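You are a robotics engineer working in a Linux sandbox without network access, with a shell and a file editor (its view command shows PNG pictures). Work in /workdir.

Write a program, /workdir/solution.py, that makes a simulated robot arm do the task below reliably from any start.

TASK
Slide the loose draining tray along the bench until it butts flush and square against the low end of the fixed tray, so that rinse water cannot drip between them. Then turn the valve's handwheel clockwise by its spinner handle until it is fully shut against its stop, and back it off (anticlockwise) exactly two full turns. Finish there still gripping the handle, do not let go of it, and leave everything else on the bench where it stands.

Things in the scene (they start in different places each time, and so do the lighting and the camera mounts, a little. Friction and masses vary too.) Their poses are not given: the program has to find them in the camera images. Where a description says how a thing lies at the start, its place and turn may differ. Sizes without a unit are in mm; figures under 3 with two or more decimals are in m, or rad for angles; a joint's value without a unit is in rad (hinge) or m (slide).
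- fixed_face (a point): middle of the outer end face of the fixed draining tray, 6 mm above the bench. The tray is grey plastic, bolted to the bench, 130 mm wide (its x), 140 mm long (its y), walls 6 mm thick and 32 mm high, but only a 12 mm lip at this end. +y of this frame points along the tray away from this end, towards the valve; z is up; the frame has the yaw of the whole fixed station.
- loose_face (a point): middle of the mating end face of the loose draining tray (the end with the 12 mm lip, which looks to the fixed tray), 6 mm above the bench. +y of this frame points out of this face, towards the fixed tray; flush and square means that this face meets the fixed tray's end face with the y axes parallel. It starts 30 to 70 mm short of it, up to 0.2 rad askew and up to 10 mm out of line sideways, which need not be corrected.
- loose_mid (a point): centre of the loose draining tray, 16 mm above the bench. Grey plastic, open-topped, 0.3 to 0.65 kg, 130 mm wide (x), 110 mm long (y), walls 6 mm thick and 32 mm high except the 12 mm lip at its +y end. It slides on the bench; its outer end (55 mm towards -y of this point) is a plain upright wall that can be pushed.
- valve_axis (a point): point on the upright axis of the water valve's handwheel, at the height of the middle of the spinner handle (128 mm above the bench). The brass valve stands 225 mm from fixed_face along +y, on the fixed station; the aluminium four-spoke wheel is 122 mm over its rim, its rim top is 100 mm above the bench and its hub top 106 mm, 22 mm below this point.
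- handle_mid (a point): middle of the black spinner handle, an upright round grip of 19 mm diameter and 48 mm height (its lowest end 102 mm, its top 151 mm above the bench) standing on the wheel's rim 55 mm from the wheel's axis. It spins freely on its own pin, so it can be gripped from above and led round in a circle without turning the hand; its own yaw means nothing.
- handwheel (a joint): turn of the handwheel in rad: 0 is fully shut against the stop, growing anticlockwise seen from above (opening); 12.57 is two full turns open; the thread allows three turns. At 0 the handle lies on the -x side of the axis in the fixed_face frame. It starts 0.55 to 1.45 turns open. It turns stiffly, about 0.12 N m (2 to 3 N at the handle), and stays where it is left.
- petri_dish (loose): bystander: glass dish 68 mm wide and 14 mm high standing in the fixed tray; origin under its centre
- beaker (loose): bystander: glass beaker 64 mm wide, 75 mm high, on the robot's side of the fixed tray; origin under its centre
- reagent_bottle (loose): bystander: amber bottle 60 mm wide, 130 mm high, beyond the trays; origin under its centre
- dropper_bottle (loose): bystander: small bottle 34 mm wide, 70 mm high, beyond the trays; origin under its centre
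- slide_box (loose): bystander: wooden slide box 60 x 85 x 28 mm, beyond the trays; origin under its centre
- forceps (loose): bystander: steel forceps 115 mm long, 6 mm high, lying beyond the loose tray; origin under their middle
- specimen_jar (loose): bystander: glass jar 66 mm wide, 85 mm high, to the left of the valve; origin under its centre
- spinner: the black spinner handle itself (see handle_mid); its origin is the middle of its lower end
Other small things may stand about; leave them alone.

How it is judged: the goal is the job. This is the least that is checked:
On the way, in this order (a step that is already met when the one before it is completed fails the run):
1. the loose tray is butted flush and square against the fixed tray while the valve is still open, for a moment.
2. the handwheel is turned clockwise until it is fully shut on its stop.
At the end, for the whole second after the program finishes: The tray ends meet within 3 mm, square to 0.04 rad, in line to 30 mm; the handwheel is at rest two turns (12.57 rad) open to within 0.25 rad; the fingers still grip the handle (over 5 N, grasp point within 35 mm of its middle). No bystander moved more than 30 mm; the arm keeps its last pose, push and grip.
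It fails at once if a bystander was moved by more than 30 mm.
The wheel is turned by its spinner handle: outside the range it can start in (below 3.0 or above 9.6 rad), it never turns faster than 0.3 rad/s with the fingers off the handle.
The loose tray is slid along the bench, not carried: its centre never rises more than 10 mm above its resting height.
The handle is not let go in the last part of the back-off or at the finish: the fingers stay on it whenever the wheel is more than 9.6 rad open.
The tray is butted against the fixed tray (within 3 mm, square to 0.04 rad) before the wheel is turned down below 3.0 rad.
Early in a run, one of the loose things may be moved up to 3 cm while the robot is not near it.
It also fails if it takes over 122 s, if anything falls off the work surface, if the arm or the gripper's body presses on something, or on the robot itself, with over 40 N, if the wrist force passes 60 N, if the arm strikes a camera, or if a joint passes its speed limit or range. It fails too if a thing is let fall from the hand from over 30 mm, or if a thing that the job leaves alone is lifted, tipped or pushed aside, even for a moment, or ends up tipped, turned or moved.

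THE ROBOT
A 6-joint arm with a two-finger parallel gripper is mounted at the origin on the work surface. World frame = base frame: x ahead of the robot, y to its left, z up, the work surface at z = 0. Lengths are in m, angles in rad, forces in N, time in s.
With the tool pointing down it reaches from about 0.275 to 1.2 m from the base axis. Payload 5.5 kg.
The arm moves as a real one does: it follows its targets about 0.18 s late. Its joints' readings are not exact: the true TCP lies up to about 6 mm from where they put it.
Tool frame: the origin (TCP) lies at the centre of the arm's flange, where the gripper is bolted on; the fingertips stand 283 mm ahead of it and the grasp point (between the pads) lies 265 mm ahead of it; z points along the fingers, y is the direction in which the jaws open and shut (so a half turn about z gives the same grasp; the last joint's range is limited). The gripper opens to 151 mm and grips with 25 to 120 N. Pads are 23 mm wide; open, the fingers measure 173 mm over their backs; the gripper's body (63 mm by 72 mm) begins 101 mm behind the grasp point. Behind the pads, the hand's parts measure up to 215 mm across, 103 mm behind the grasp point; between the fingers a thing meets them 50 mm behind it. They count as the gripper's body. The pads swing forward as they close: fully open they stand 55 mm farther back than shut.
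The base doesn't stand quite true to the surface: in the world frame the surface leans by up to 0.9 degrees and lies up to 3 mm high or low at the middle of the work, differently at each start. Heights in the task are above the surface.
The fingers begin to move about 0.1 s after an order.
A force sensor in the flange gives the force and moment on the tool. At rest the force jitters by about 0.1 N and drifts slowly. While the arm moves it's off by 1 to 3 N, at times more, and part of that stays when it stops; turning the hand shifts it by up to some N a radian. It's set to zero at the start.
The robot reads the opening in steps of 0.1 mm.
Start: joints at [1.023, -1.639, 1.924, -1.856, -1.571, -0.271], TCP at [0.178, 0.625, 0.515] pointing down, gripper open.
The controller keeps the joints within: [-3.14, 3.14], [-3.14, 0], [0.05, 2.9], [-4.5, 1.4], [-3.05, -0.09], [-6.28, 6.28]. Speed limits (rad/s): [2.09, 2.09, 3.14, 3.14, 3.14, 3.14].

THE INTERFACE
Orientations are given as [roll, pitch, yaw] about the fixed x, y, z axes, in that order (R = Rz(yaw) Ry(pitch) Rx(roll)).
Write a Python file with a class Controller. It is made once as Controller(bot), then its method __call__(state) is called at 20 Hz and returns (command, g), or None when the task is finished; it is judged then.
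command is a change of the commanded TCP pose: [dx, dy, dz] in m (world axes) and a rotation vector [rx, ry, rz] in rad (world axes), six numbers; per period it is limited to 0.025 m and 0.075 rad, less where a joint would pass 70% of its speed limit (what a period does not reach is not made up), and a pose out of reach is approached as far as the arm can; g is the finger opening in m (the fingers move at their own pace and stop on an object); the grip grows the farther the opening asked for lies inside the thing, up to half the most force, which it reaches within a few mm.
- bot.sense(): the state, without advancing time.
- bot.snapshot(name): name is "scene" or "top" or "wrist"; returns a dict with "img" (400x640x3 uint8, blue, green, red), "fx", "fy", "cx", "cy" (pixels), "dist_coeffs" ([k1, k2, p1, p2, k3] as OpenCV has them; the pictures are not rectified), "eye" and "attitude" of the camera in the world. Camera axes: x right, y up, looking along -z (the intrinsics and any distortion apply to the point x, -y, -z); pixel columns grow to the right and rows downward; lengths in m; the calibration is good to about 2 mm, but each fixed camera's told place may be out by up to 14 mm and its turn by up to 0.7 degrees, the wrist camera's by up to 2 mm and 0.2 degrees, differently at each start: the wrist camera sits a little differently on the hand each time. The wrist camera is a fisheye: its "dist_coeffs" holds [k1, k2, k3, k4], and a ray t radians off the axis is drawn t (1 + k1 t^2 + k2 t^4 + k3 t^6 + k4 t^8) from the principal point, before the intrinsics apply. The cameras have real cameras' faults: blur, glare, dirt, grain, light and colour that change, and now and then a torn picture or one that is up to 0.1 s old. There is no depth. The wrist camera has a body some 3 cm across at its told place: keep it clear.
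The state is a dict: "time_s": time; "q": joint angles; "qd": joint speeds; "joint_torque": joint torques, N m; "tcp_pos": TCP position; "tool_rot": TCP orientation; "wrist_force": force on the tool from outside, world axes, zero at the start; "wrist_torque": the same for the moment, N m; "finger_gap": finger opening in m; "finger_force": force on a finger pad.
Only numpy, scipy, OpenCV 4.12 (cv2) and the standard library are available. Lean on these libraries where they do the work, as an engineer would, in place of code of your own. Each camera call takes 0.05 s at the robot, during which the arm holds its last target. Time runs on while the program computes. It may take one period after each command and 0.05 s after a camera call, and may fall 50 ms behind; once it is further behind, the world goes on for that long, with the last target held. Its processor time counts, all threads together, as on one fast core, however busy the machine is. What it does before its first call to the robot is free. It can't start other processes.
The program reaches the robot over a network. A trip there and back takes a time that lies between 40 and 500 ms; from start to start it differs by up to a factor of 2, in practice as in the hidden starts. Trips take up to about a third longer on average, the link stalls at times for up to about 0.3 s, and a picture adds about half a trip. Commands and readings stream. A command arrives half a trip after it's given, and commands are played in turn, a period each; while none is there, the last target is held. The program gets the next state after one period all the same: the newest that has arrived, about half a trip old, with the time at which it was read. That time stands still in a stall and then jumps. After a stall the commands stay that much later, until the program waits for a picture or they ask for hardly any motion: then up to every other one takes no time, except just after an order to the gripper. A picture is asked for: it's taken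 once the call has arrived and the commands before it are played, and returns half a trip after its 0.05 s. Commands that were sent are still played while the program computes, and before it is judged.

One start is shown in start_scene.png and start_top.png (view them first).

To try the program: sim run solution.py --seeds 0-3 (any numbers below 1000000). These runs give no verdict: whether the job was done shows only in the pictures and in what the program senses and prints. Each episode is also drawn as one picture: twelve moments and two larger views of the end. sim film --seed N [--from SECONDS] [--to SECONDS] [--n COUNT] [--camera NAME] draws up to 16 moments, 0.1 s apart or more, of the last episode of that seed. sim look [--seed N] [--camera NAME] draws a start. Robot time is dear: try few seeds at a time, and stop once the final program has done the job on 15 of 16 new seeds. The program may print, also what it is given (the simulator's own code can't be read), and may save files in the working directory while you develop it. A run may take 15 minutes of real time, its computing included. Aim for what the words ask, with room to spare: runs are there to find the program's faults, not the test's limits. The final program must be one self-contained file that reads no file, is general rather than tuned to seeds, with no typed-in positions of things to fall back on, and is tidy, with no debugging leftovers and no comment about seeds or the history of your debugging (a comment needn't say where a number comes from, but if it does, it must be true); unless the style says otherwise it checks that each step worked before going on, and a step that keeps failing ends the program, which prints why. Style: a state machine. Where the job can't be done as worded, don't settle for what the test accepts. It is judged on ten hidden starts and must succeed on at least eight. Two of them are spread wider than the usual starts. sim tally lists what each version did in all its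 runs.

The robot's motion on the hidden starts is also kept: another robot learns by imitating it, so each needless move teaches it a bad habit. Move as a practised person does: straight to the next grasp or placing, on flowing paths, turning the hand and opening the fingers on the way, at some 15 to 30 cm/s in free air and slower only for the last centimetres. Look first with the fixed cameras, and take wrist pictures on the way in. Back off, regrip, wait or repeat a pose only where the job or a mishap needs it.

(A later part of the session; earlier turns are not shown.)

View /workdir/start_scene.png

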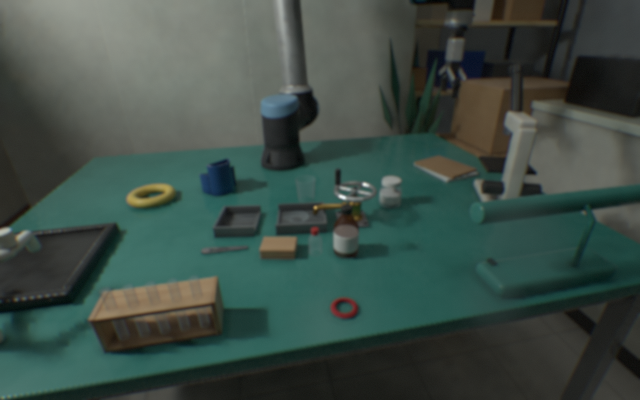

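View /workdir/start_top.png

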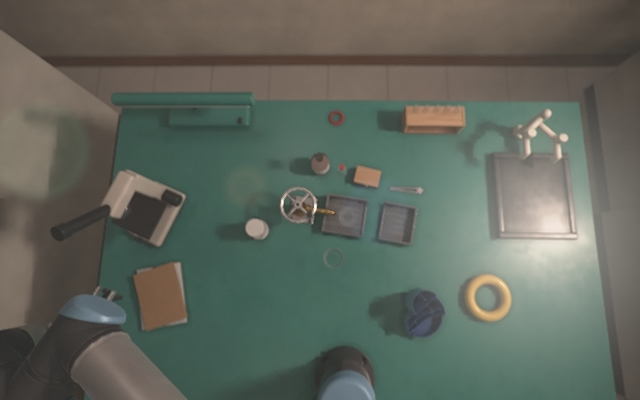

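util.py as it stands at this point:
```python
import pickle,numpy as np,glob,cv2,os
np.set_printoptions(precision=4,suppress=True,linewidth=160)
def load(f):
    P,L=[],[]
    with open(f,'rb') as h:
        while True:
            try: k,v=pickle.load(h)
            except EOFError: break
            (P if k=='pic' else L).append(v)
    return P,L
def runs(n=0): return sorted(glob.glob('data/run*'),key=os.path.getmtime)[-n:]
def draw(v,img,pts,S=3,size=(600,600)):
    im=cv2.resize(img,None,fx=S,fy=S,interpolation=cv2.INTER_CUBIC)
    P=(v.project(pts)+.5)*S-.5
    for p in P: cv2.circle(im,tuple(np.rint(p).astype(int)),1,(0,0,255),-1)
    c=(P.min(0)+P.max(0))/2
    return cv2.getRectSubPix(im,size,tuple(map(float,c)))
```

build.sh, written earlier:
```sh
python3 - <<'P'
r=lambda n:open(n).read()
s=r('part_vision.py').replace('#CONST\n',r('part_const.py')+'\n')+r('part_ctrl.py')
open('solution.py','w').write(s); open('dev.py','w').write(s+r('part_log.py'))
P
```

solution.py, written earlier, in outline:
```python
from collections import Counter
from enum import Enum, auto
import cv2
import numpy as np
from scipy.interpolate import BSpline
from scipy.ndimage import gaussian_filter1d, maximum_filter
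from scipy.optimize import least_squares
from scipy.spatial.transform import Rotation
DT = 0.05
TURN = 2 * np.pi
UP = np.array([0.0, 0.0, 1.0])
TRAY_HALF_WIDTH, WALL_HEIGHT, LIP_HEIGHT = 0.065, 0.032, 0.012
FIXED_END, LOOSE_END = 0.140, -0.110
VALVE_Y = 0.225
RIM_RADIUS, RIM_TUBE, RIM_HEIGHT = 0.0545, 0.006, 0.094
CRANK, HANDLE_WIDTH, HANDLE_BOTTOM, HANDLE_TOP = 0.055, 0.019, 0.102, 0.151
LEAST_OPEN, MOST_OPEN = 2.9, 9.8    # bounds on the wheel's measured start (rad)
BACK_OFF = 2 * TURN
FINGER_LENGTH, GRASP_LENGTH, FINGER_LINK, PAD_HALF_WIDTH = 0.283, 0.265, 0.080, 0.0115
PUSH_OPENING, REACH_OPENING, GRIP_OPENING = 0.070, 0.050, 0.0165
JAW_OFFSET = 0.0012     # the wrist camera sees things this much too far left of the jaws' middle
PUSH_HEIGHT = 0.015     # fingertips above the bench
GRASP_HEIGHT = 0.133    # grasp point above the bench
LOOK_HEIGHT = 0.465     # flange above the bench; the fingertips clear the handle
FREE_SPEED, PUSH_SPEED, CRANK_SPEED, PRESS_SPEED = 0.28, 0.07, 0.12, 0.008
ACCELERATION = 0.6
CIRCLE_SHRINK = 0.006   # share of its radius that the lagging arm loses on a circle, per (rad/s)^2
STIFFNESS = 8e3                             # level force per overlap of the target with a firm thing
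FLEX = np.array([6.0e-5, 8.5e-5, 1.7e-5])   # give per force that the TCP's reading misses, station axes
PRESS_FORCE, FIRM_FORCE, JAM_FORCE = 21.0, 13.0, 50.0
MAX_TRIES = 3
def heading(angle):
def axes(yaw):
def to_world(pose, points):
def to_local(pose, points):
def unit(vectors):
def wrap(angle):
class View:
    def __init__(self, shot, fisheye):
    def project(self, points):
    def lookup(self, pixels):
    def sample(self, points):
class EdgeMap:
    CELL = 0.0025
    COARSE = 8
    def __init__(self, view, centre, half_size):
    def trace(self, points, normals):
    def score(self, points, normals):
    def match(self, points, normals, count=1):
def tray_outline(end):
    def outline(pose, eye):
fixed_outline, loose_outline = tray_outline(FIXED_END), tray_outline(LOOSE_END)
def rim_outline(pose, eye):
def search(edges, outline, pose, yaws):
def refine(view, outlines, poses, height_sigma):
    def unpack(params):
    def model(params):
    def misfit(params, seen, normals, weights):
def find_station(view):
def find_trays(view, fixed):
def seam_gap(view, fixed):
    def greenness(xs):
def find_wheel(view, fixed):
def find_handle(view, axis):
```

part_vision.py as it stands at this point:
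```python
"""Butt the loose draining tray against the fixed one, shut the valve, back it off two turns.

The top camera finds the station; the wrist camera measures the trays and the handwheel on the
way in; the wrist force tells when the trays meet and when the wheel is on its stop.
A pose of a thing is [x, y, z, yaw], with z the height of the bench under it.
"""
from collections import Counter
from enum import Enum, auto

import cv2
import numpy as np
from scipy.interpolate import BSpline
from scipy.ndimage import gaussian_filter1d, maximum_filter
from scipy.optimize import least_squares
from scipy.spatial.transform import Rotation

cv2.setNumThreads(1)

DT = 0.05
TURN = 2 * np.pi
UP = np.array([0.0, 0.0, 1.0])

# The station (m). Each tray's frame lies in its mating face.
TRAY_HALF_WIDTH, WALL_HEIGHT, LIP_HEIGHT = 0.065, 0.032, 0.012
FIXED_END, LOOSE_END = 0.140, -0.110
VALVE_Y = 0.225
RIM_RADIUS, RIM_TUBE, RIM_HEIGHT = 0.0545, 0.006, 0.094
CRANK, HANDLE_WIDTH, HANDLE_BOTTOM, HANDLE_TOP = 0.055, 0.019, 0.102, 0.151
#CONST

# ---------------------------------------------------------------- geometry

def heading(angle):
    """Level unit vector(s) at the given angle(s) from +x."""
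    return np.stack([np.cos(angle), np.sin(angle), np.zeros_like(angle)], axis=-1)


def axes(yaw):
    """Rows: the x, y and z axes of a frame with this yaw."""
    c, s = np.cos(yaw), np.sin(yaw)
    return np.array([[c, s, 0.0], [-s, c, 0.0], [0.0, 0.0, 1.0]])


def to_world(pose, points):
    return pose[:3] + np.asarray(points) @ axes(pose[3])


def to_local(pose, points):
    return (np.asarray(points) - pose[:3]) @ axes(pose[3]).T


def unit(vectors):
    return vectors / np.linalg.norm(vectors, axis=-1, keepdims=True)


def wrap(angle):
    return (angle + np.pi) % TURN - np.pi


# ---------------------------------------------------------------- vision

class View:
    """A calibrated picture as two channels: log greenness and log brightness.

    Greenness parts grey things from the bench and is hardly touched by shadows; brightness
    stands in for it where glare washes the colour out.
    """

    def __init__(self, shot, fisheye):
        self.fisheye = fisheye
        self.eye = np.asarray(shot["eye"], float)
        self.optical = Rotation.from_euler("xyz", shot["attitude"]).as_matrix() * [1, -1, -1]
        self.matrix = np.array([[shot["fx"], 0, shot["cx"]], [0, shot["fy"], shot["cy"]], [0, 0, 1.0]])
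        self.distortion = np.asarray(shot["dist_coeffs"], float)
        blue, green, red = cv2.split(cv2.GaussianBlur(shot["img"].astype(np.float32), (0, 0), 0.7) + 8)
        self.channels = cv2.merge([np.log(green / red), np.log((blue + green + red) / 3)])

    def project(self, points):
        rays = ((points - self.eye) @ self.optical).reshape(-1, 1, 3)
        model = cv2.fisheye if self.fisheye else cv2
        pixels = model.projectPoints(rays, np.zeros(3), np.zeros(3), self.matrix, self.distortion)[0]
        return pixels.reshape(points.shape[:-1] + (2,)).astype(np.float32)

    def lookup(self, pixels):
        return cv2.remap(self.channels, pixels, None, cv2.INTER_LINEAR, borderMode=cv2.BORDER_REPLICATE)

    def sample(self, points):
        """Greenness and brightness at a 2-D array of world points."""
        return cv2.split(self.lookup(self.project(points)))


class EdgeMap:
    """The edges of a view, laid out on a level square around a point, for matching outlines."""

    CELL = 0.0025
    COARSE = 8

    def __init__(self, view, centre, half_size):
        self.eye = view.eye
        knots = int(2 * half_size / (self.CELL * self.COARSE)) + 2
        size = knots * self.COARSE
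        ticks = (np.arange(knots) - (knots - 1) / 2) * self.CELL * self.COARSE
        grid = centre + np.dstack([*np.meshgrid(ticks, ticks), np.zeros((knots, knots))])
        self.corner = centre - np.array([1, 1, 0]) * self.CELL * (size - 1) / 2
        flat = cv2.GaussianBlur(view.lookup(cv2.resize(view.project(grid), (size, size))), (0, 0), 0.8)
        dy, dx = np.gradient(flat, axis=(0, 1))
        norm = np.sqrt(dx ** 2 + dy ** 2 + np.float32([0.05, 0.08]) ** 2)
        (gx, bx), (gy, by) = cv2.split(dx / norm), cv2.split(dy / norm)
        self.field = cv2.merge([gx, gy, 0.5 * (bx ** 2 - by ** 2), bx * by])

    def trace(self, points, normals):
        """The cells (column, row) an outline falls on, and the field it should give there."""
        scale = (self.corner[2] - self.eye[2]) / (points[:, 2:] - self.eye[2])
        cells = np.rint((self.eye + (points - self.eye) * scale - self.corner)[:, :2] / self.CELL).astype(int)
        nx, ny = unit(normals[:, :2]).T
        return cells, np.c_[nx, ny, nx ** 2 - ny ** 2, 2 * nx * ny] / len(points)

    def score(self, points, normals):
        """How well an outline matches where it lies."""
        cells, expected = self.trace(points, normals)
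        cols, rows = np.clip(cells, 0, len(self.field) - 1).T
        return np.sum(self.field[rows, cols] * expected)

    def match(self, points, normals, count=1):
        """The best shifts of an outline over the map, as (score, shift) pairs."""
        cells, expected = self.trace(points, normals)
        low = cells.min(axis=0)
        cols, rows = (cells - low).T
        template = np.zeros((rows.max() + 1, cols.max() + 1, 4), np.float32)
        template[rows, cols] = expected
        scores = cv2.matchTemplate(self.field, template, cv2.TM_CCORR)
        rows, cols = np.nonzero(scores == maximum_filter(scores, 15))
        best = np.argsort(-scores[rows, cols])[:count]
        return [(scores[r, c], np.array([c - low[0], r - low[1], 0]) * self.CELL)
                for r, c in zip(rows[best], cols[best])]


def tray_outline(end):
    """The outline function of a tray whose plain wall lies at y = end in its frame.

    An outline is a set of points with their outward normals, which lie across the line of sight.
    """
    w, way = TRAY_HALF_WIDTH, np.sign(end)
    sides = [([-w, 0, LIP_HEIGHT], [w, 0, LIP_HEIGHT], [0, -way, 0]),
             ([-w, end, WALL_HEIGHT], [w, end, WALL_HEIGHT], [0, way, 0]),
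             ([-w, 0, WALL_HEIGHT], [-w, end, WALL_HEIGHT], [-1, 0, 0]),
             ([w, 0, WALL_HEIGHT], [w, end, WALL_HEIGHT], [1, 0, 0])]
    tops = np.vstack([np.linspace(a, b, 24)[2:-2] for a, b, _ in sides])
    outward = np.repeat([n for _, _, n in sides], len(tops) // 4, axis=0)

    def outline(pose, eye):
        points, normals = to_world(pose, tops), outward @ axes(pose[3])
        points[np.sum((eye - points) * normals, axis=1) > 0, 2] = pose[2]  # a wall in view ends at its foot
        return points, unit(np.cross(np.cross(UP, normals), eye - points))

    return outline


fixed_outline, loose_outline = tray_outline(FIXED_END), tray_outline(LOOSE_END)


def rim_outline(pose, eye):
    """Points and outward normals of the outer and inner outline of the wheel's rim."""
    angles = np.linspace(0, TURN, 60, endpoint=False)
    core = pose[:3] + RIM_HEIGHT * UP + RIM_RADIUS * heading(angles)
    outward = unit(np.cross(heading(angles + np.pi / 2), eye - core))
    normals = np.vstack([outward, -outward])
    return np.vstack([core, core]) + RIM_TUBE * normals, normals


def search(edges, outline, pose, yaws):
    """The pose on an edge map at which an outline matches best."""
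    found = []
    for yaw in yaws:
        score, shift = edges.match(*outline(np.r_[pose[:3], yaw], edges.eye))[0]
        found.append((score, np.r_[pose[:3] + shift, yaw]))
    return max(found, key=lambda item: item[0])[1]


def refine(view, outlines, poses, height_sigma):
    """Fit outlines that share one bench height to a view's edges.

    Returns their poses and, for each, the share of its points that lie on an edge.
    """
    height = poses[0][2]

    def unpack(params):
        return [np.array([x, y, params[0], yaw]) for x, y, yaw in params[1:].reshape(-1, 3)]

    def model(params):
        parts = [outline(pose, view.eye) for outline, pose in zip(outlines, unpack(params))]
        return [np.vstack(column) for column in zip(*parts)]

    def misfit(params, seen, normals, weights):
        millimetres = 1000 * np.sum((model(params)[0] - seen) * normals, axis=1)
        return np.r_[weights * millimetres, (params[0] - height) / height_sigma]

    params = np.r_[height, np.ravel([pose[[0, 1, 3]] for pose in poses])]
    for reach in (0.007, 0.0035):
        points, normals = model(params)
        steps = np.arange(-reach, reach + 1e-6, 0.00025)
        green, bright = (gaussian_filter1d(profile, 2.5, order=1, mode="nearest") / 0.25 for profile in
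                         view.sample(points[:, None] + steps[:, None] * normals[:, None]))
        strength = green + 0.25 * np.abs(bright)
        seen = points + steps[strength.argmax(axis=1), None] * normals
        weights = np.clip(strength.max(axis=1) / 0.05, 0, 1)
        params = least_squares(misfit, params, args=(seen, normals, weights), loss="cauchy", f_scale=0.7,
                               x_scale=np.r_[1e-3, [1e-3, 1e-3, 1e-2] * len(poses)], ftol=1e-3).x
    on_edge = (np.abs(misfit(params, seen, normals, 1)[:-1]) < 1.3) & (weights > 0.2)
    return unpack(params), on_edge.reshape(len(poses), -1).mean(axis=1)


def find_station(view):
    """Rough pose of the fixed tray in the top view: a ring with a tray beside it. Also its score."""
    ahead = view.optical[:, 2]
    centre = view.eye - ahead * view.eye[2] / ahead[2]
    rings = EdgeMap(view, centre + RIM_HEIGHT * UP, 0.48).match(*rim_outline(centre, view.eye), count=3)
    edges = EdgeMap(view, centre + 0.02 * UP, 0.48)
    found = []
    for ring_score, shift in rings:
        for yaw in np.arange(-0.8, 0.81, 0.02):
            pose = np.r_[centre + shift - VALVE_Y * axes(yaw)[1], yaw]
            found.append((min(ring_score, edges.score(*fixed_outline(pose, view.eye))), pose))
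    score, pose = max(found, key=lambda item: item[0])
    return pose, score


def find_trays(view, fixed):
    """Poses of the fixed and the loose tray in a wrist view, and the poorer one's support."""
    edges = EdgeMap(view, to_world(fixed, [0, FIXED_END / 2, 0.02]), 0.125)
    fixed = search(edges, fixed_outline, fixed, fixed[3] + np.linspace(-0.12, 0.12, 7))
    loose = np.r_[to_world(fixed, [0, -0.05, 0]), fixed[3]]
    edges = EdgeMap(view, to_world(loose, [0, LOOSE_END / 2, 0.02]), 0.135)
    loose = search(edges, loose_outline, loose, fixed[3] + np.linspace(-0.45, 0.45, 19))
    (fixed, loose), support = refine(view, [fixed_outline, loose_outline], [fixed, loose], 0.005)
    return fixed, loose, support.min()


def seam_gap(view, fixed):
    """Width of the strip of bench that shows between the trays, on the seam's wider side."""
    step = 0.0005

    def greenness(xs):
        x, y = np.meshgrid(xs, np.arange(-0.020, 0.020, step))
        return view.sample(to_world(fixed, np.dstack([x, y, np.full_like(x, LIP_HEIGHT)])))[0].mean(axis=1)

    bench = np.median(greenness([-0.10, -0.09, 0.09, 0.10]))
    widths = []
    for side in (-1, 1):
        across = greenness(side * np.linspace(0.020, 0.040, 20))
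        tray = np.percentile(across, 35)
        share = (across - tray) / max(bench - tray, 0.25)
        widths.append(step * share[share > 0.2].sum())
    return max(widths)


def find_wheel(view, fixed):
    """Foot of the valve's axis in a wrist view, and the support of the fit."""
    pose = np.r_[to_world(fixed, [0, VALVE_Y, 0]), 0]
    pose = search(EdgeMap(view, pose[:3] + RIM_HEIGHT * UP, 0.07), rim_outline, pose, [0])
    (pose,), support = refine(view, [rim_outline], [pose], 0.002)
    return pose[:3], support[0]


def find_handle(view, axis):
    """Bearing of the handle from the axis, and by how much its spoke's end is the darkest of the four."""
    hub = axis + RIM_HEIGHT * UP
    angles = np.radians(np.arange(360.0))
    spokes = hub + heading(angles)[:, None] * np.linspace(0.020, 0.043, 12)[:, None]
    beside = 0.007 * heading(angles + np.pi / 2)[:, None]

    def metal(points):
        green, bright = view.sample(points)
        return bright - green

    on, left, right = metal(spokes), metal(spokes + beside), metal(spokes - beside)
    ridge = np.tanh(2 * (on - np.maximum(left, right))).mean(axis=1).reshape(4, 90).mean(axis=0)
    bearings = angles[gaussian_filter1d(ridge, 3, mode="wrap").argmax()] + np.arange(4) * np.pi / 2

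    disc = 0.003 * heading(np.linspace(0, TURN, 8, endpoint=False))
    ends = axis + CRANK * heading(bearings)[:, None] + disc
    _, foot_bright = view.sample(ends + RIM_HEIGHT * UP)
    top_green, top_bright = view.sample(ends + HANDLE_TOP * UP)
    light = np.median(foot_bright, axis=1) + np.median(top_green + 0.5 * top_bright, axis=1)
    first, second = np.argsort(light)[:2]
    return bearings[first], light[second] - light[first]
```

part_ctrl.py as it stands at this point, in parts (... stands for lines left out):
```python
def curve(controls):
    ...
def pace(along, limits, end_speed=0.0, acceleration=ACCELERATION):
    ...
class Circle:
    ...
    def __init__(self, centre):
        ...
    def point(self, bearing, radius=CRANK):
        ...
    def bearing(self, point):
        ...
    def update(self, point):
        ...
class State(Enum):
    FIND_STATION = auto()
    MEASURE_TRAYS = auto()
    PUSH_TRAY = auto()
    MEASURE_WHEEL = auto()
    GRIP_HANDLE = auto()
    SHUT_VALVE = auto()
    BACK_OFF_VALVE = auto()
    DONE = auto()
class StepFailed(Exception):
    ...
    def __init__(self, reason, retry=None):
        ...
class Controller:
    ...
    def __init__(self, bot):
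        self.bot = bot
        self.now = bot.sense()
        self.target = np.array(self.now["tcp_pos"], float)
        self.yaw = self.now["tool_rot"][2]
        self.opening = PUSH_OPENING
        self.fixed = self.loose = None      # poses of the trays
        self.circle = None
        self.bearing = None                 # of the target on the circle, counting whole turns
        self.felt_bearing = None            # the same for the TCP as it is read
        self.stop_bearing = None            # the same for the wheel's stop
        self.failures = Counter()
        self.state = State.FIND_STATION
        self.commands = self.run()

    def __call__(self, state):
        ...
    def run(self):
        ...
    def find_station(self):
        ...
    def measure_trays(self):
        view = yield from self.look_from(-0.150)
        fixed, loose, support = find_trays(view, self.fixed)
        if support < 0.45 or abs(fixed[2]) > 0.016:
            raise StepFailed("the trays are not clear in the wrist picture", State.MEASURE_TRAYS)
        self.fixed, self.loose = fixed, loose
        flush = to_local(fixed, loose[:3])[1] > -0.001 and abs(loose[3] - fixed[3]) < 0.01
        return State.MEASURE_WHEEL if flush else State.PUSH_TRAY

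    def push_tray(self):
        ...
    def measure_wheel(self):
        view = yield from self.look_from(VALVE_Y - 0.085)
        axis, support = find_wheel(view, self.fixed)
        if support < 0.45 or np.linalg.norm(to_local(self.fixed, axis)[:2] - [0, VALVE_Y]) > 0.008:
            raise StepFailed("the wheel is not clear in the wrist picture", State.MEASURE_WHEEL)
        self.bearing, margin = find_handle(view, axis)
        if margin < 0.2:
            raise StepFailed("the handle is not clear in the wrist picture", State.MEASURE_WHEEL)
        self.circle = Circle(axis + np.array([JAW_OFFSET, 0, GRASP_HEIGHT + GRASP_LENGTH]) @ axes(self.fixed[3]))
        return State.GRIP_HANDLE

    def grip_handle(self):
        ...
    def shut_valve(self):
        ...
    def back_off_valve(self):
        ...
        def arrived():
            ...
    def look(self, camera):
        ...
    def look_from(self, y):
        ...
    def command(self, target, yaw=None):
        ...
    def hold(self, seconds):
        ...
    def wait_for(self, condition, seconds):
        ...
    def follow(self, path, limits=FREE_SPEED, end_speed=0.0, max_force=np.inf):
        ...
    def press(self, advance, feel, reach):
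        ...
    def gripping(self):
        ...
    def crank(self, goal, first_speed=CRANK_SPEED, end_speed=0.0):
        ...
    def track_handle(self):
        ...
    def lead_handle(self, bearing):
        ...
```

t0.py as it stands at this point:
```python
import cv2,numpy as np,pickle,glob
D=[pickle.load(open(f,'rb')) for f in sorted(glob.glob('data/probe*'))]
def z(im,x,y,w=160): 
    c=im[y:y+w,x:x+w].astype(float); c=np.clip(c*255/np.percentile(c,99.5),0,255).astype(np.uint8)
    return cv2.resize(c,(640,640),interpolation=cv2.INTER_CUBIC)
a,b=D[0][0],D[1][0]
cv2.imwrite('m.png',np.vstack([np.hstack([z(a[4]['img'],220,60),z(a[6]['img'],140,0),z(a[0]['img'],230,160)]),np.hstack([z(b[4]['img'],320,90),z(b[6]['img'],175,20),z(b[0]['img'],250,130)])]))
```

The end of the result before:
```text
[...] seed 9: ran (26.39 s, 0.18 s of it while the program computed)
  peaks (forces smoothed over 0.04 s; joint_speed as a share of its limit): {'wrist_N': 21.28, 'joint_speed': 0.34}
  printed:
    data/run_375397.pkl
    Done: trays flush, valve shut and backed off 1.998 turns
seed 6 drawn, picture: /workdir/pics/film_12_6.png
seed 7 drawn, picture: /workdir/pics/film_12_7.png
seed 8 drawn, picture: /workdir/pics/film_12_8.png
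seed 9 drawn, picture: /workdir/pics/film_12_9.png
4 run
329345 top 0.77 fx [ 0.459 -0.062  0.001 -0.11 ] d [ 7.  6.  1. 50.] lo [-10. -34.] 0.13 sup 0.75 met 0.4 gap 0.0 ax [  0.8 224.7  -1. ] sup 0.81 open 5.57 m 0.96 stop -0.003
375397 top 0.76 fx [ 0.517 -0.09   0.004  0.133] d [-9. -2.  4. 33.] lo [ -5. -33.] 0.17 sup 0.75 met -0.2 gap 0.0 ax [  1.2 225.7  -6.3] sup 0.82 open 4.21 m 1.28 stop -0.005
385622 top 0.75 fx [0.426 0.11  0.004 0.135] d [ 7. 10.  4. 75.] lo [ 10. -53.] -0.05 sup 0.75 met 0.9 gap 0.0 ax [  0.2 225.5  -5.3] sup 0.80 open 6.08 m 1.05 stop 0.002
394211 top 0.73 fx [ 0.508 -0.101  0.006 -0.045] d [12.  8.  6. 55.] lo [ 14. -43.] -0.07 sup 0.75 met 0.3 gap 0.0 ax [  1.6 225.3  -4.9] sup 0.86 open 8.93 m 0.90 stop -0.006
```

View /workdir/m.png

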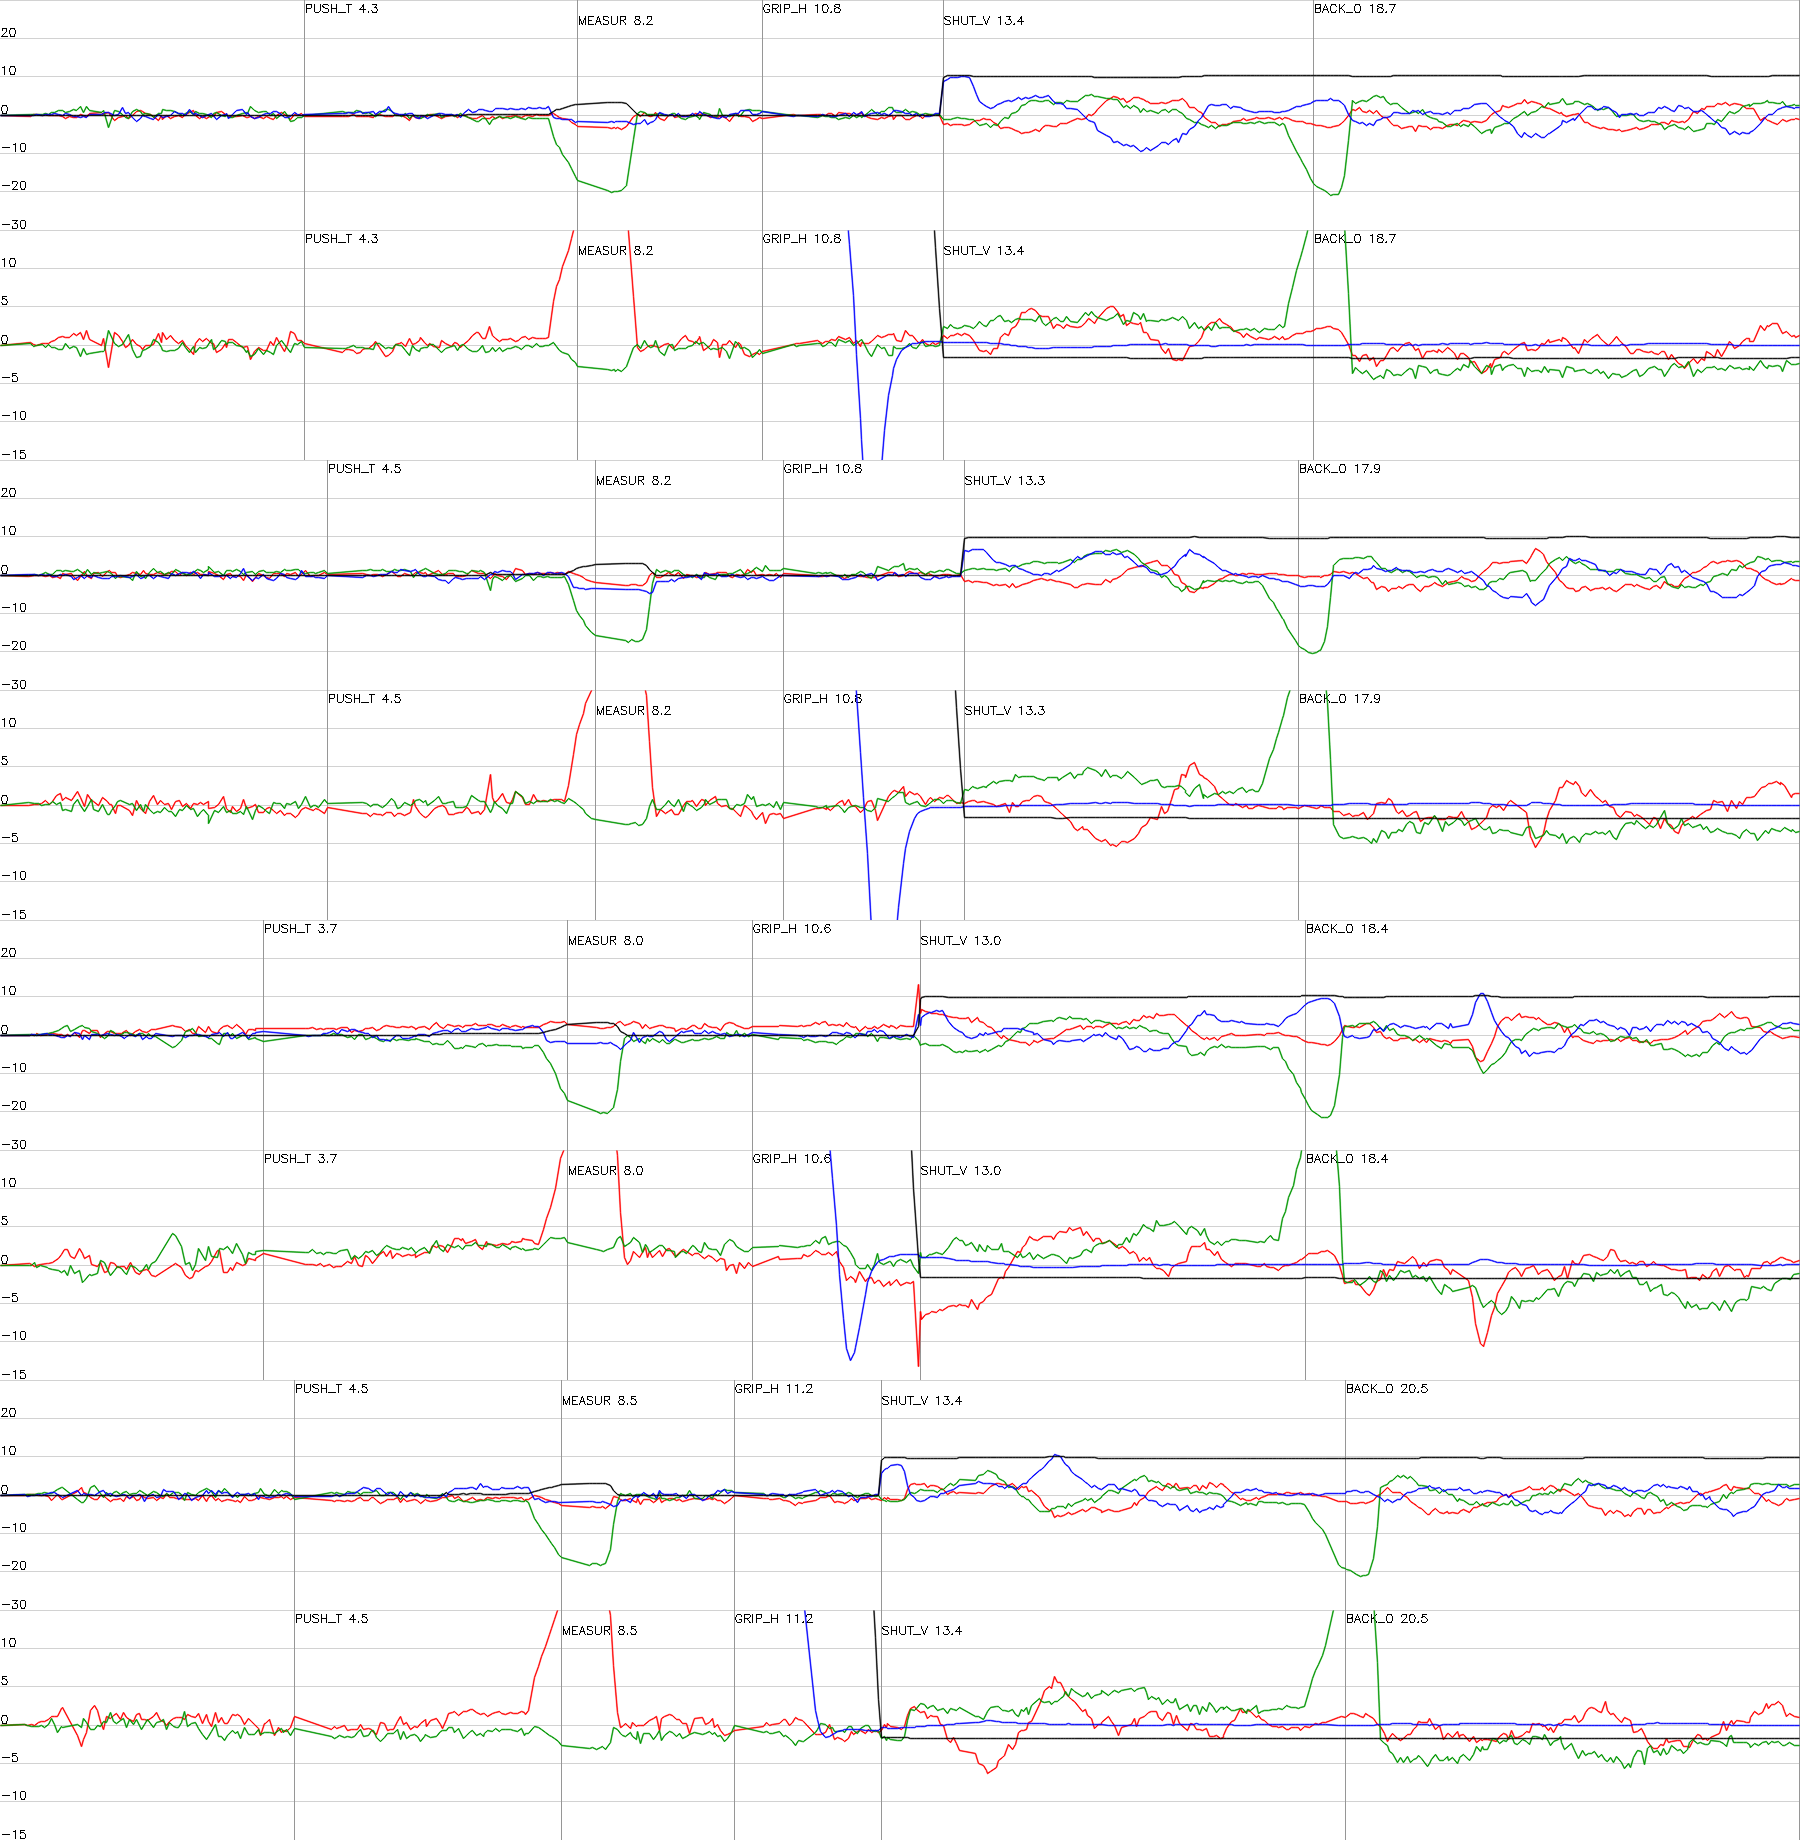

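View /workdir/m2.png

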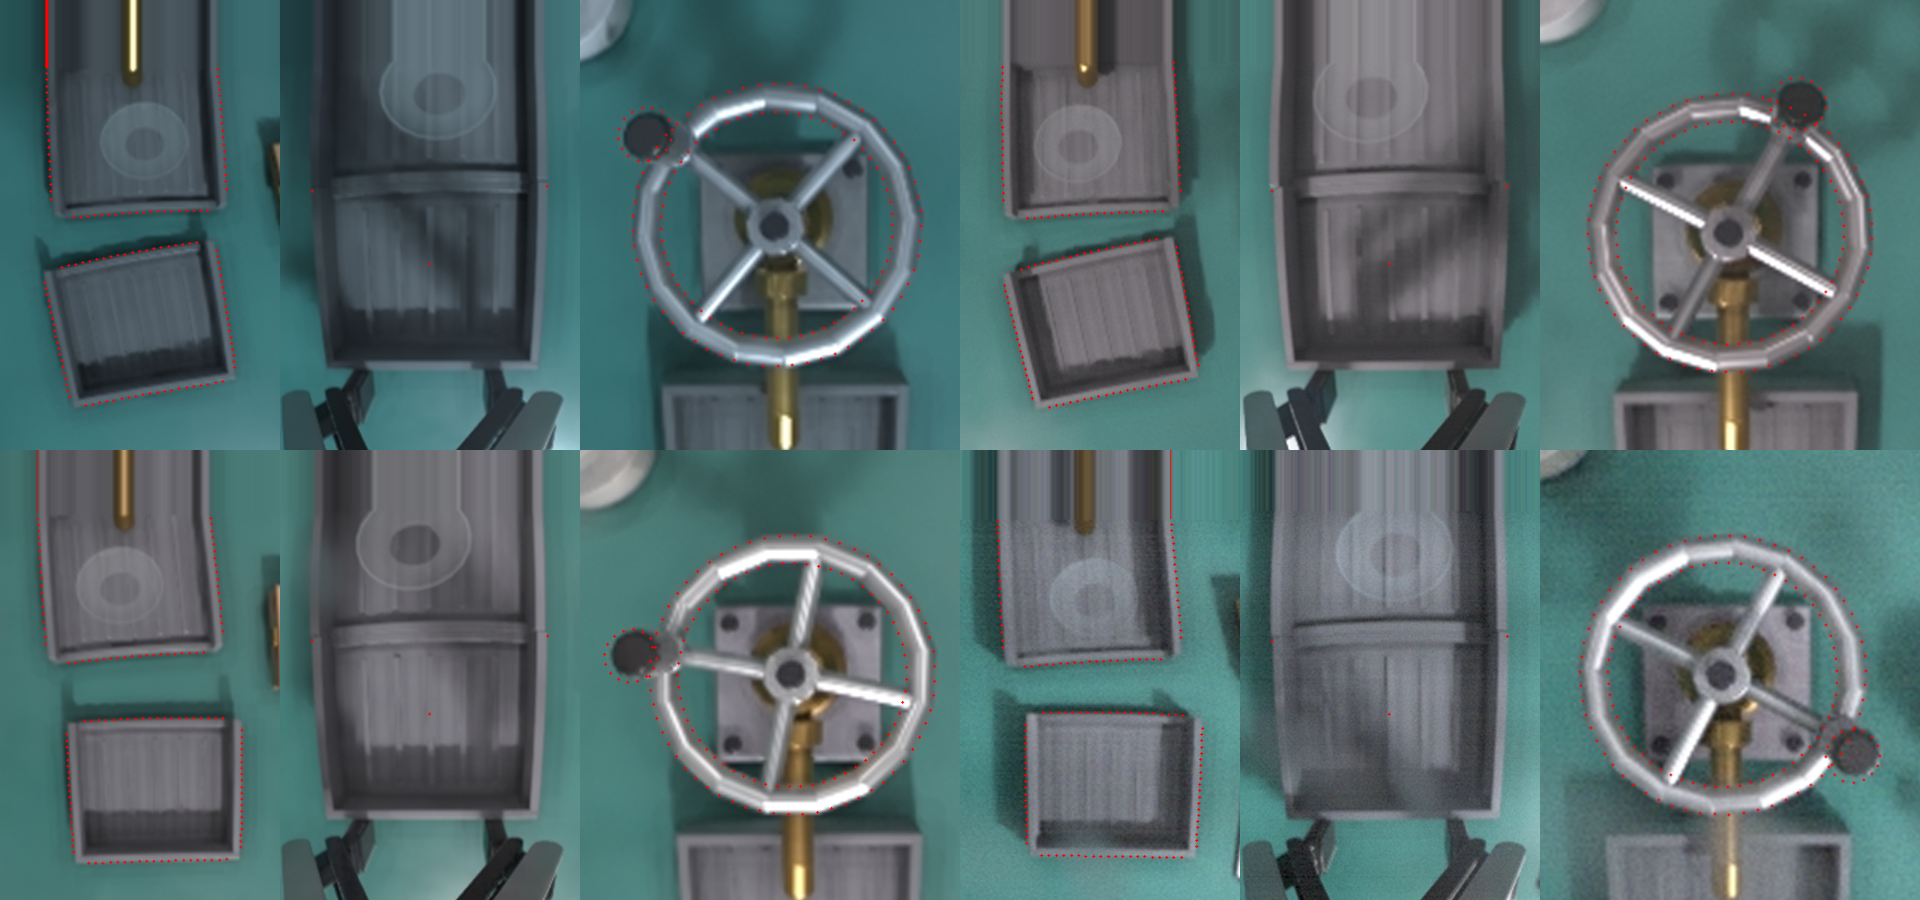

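```bash
cd /workdir; cat > t6.py <<'E'
from util import *
from solution import *
T=[]
for f in runs():
    P,L=load(f); v=View(P[0],False); st,sc=find_station(v); d=L[-1].get('dbg',L[-1])
    ax=np.r_[to_world(st,[0,VALVE_Y,0]),0]
    print(st,refine(v,[fixed_outline,rim_outline],[st,ax],.002),ax,d['fixed'])
    T.append(draw(v,P[0]['img'],np.vstack([fixed_outline(st,v.eye)[0],rim_outline(ax,v.eye)[0]]),5,(480,300)))
cv2.imwrite('m.png',np.vstack([np.hstack(T[i:i+4]) for i in range(0,8,4)]))
E
python3 t6.py
cat > stress.py <<'E'
from util import *
from solution import *
from collections import Counter
rng=np.random.default_rng(0)
def degrade(p,kind,c):
    im=p['img'].astype(np.float32); y,x=np.mgrid[:400,:640]; c=c+rng.normal(0,30,2)
    blob=lambda s:np.exp(-((x-c[0])**2+(y-c[1])**2)/2/s**2)[...,None]
    if kind=='glare': im=im+blob(rng.uniform(30,70))*rng.uniform(80,190)
    if kind=='dark': im=im*.45+rng.normal(0,4,im.shape)
    if kind=='blur': im=cv2.GaussianBlur(im,(0,0),1.5)
    if kind=='dirt': b=.7*blob(rng.uniform(10,25)); im=im*(1-b)+b*40
    if kind=='tear': r=max(int(c[1]),0); im[r:]=np.roll(im[r:],rng.choice([-1,1])*rng.integers(3,25),axis=1)
    return dict(p,img=np.clip(im,0,255).astype(np.uint8))
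C=Counter()
for f in runs():
    P,L=load(f)
    if len(P)!=4: continue
    v0,v1,v2,v3=[View(p,i>0) for i,p in enumerate(P)]
    st,_=find_station(v0); fx,lo,_=find_trays(v1,st); ax,_=find_wheel(v3,fx); h,_=find_handle(v3,ax)
    for kind in ['glare','dark','blur','dirt','tear']*3:
        def note(n,acc,ok,info): 
            C[n,kind,'retry' if not acc else 'ok' if ok else 'WRONG']+=1
            if acc and not ok: print(n,kind,info)
        s,sc=find_station(View(degrade(P[0],kind,v0.project(ax[None])[0]),False)); note('top',sc>.25,np.linalg.norm((s-st)[:2])<.025,(s-st,sc))
        a,b,su=find_trays(View(degrade(P[1],kind,v1.project(lo[None,:3])[0]),True),st); note('tray',su>.45 and abs(a[2])<.016,abs(to_local(fx,a[:3])[1])<.002 and abs(a-fx)[2]<.007 and abs(a-fx)[3]<.025 and abs(b-lo)[1]<.005 and abs(a-fx)[0]<.005,(a-fx,b-lo,su))
        g=seam_gap(View(degrade(P[2],kind,v2.project(fx[None,:3])[0]),True),fx); note('seam',g<.0007,True,0)
        v=View(degrade(P[3],kind,v3.project(ax[None])[0]),True); a,su=find_wheel(v,fx); hh,m=find_handle(v,a)
        note('wheel',su>.45 and m>.2 and np.linalg.norm(to_local(fx,a)[:2]-[0,VALVE_Y])<.008,np.linalg.norm((a-ax)[:2])<.002 and abs(wrap(hh-h))<.06,(a-ax,wrap(hh-h),su,m))
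for k in sorted(C): print(k,C[k])
E
python3 stress.py
```

View /workdir/m.png

```text
[0.4337 0.0002 0.     0.    ] ([array([0.4412, 0.0004, 0.0323, 0.0445]), array([0.432 , 0.2191, 0.0323, 0.    ])], array([0.88, 0.45])) [0.4337 0.2252 0.     0.    ] [ 0.4399  0.0129 -0.0016  0.0479]
[ 0.4992  0.0355  0.     -0.22  ] ([array([ 0.5041,  0.0331,  0.0281, -0.1865]), array([0.5438, 0.2503, 0.0281, 0.    ])], array([0.82, 0.53])) [0.5483 0.2551 0.     0.    ] [ 0.493   0.0335  0.0002 -0.1704]
[ 0.6019 -0.0331  0.     -0.12  ] ([array([ 0.6073, -0.0296,  0.0026, -0.1059]), array([0.629 , 0.1903, 0.0026, 0.    ])], array([0.74, 0.52])) [0.6288 0.1903 0.     0.    ] [ 0.6088 -0.0241 -0.0002 -0.0857]
[ 0.48    0.0056  0.     -0.24  ] ([array([ 0.4885,  0.0048,  0.0075, -0.2018]), array([0.5322, 0.2228, 0.0075, 0.    ])], array([0.76, 0.56])) [0.5335 0.2242 0.     0.    ] [ 0.4966  0.0074  0.0041 -0.1792]
[ 0.4521 -0.0678  0.     -0.16  ] ([array([ 0.459 , -0.0662,  0.0241, -0.1197]), array([0.4833, 0.1518, 0.0241, 0.    ])], array([0.91, 0.48])) [0.4879 0.1544 0.     0.    ] [ 0.4589 -0.0622  0.001  -0.1101]
[ 0.5262 -0.0873  0.      0.1   ] ([array([ 0.5285, -0.0849,  0.0272,  0.1221]), array([0.5019, 0.134 , 0.0272, 0.    ])], array([0.75, 0.42])) [0.5037 0.1365 0.     0.    ] [ 0.5171 -0.0897  0.004   0.1331]
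[0.4191 0.1003 0.     0.06  ] ([array([0.4283, 0.0988, 0.0336, 0.1077]), array([0.4029, 0.317 , 0.0336, 0.    ])], array([0.89, 0.42])) [0.4056 0.3249 0.     0.    ] [0.4265 0.11   0.0035 0.1346]
[ 0.4962 -0.1089  0.     -0.1   ] ([array([ 0.5037, -0.1061,  0.0342, -0.0502]), array([0.5152, 0.1133, 0.0342, 0.    ])], array([0.86, 0.51])) [0.5187 0.115  0.     0.    ] [ 0.5078 -0.1014  0.0061 -0.0451]
top tear (array([0.0045, 0.0345, 0.    , 0.02  ]), np.float64(0.7222561286100506))
top tear (array([-0.0044,  0.0561,  0.    , -0.02  ]), np.float32(0.57373536))
tray tear (array([-0.0005,  0.0015,  0.0005, -0.0111]), array([-0.0231,  0.0056,  0.0005, -0.0117]), np.float64(0.6625))
top tear (array([-0.2405, -0.5763,  0.    ,  0.2   ]), np.float64(0.5053874036181628))
top tear (array([-0.0158,  0.035 ,  0.    , -0.06  ]), np.float32(0.44064835))
top tear (array([-0.0176, -0.0414,  0.    , -0.08  ]), np.float32(0.44266635))
wheel tear (array([ 0.0062, -0.0009, -0.0009]), np.float64(0.017453292519943542), np.float64(0.6666666666666666), np.float32(0.82529354))
top tear (array([-0.0045, -0.0279,  0.    , -0.02  ]), np.float32(0.76123226))
tray tear (array([ 0.0005, -0.0022,  0.0014,  0.0024]), array([0.0239, 0.0019, 0.0014, 0.0124]), np.float64(0.6875))
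wheel tear (array([ 0.0077,  0.0008, -0.0007]), np.float64(0.0), np.float64(0.725), np.float32(1.0479288))
top tear (array([-0.238 , -0.4936,  0.    ,  0.12  ]), np.float64(0.5267291820972209))
top tear (array([ 0.0025, -0.04  ,  0.    ,  0.    ]), np.float32(0.7345588))
('seam', 'blur', 'ok') 18
('seam', 'dark', 'ok') 18
('seam', 'dirt', 'ok') 18
('seam', 'glare', 'ok') 18
('seam', 'tear', 'ok') 18
('top', 'blur', 'ok') 18
('top', 'dark', 'ok') 18
('top', 'dirt', 'ok') 18
('top', 'glare', 'ok') 17
('top', 'glare', 'retry') 1
('top', 'tear', 'WRONG') 8
('top', 'tear', 'ok') 10
('tray', 'blur', 'ok') 18
('tray', 'dark', 'ok') 17
('tray', 'dark', 'retry') 1
('tray', 'dirt', 'ok') 18
('tray', 'glare', 'ok') 18
('tray', 'tear', 'WRONG') 2
('tray', 'tear', 'ok') 16
('wheel', 'blur', 'ok') 18
('wheel', 'dark', 'ok') 18
('wheel', 'dirt', 'ok') 17
('wheel', 'dirt', 'retry') 1
('wheel', 'glare', 'ok') 14
('wheel', 'glare', 'retry') 4
('wheel', 'tear', 'WRONG') 2
('wheel', 'tear', 'ok') 6
('wheel', 'tear', 'retry') 10
```

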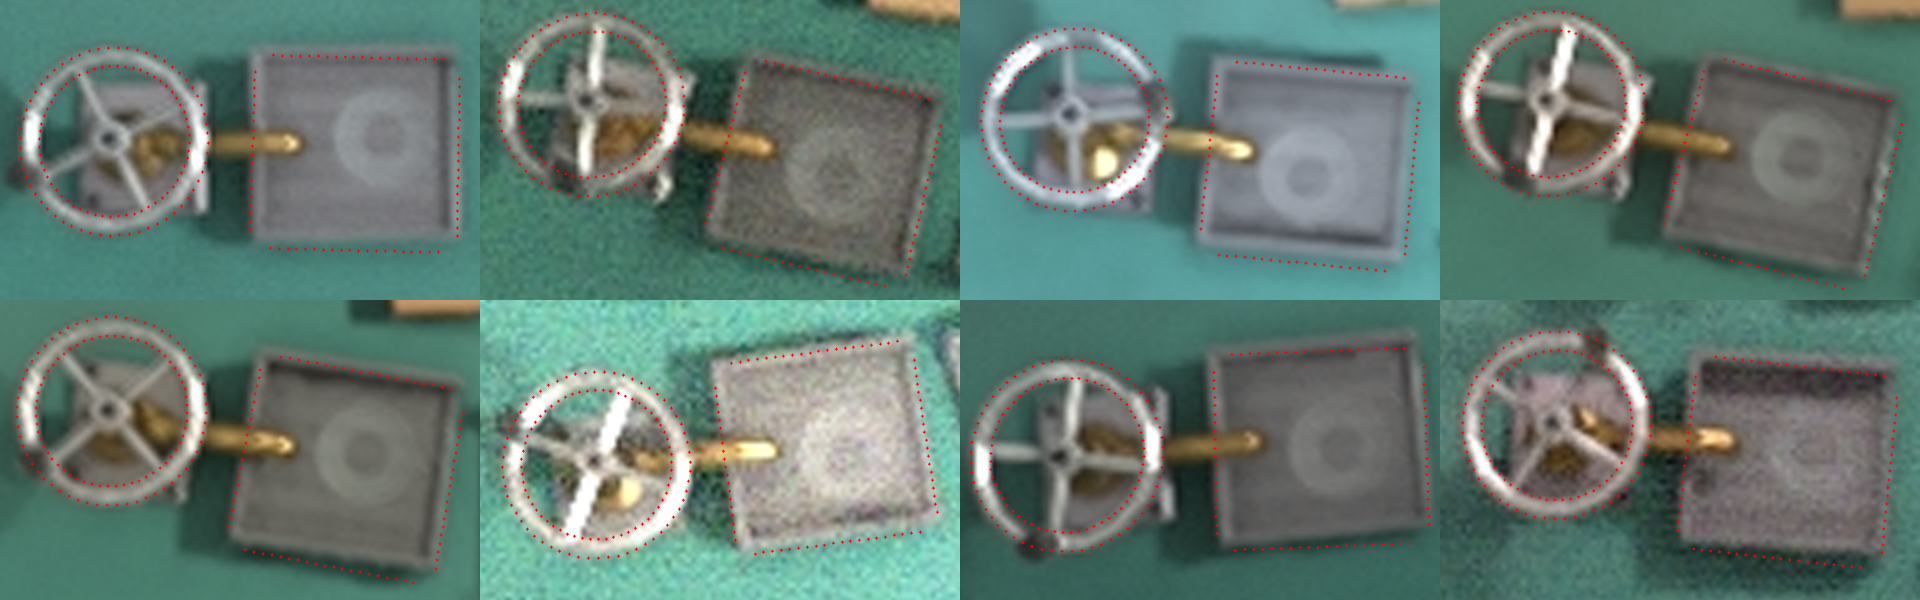

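```bash
cd /workdir; python3 - <<'E'
def rep(a,b):
    global s
    assert a in s,a
    s=s.replace(a,b)
s=open('part_vision.py').read()
rep("norm = np.sqrt(dx ** 2 + dy ** 2 + np.float32([0.05, 0.08]) ** 2)","norm = np.sqrt(cv2.dilate(dx ** 2 + dy ** 2, np.ones((5, 5))) + np.float32([0.03, 0.06]) ** 2)")
rep("found.append((min(ring_score, edges.score(*fixed_outline(pose, view.eye))), pose))","found.append((ring_score * edges.score(*fixed_outline(pose, view.eye)), pose))")
rep("count=3)","count=5)")
rep("FIXED_END / 2, 0.02]), 0.125)","FIXED_END / 2, 0.02]), 0.14)")
rep("RIM_HEIGHT * UP, 0.07)","RIM_HEIGHT * UP, 0.09)")
rep('''    return unpack(params), on_edge.reshape(len(poses), -1).mean(axis=1)''','''    inside = view.shows(points)
    hits, counts = (flags.reshape(len(poses), -1).sum(axis=1) for flags in (on_edge & inside, inside))
    return unpack(params), hits / np.maximum(counts, 0.5 * len(points) / len(poses))''')
rep("the share of its points that lie on an edge","the share of its points in view that lie on an edge")
rep('''    def lookup(''','''    def shows(self, points):
        pixels = self.project(points)
        return np.all((pixels >= 0) & (pixels < self.channels.shape[1::-1]), axis=-1)

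    def lookup(''')
open('part_vision.py','w').write(s)
s=open('part_ctrl.py').read()
rep('''        if support < 0.45 or np.linalg.norm(to_local(self.fixed, axis)[:2] - [0, VALVE_Y]) > 0.008:
''','''        confirmed = any(np.linalg.norm((axis - other)[:2]) < 0.004 for other in self.axis_sightings)
        self.axis_sightings.append(axis)
        if support < 0.45 or not confirmed:
''')
rep('''        self.fixed, self.loose = fixed, loose
''','''        self.fixed, self.loose = fixed, loose
        self.axis_sightings.append(to_world(fixed, [0, VALVE_Y, 0]))
''')
rep('''        self.circle = None
''','''        self.axis_sightings = []            # where each wrist picture has put the valve's axis
        self.circle = None
''')
open('part_ctrl.py','w').write(s)
E
sh build.sh
cat > t7.py <<'E'
exec(open('stress.py').read().split('C=Counter')[0])
import time
def cands(view):
    ahead = view.optical[:, 2]
    centre = view.eye - ahead * view.eye[2] / ahead[2]
    rings = EdgeMap(view, centre + RIM_HEIGHT * UP, 0.48).match(*rim_outline(centre, view.eye), count=8)
    edges = EdgeMap(view, centre + 0.02 * UP, 0.48); out=[]
    for rs, shift in rings:
        t=max(edges.score(*fixed_outline(np.r_[centre + shift - VALVE_Y * axes(yaw)[1], yaw], view.eye)) for yaw in np.arange(-0.8, 0.81, 0.02))
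        out.append((rs*t,rs,t,centre+shift))
    return out
tops=[load(f)[0][0] for f in runs()]+[pickle.load(open(f,'rb'))[0][0] for f in glob.glob('data/probe*')]
for p in tops:
    v=View(p,False); st,_=find_station(v); ax=to_world(st,[0,VALVE_Y,0]); o='%.2f '%st[3]
    for k in ['none','glare','glare','dark','blur','tear']:
        c=cands(View(degrade(p,k,v.project(ax[None])[0]),False))
        o+=' | %s %.2f/%.2f'%(k,max([0]+[x[0] for x in c if np.linalg.norm(x[3]-ax)<.06]),max(x[0] for x in c if np.linalg.norm(x[3]-ax)>=.06))
    print(o)
E
python3 t7.py
```

```text
0.04  | none 0.61/0.12 | glare 0.20/0.06 | glare 0.32/0.06 | dark 0.53/0.11 | blur 0.46/0.11 | tear 0.11/0.26
-0.18  | none 0.55/0.09 | glare 0.39/0.05 | glare 0.16/0.02 | dark 0.46/0.09 | blur 0.43/0.06 | tear 0.55/0.24
-0.10  | none 0.60/0.08 | glare 0.35/0.06 | glare 0.44/0.06 | dark 0.54/0.07 | blur 0.46/0.08 | tear 0.59/0.06
-0.20  | none 0.62/0.11 | glare 0.41/0.07 | glare 0.44/0.10 | dark 0.48/0.09 | blur 0.48/0.12 | tear 0.30/0.10
-0.12  | none 0.67/0.12 | glare 0.40/0.09 | glare 0.59/0.12 | dark 0.50/0.09 | blur 0.51/0.13 | tear 0.37/0.13
0.12  | none 0.62/0.12 | glare 0.41/0.12 | glare 0.43/0.12 | dark 0.57/0.12 | blur 0.48/0.09 | tear 0.42/0.06
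0.10  | none 0.60/0.14 | glare 0.59/0.14 | glare 0.43/0.11 | dark 0.49/0.16 | blur 0.46/0.12 | tear 0.20/0.09
-0.06  | none 0.59/0.11 | glare 0.30/0.03 | glare 0.43/0.08 | dark 0.47/0.10 | blur 0.48/0.11 | tear 0.60/0.08
0.20  | none 0.60/0.12 | glare 0.52/0.10 | glare 0.53/0.12 | dark 0.46/0.11 | blur 0.44/0.12 | tear 0.44/0.26
-0.24  | none 0.60/0.13 | glare 0.33/0.11 | glare 0.31/0.10 | dark 0.43/0.14 | blur 0.41/0.13 | tear 0.59/0.13
```

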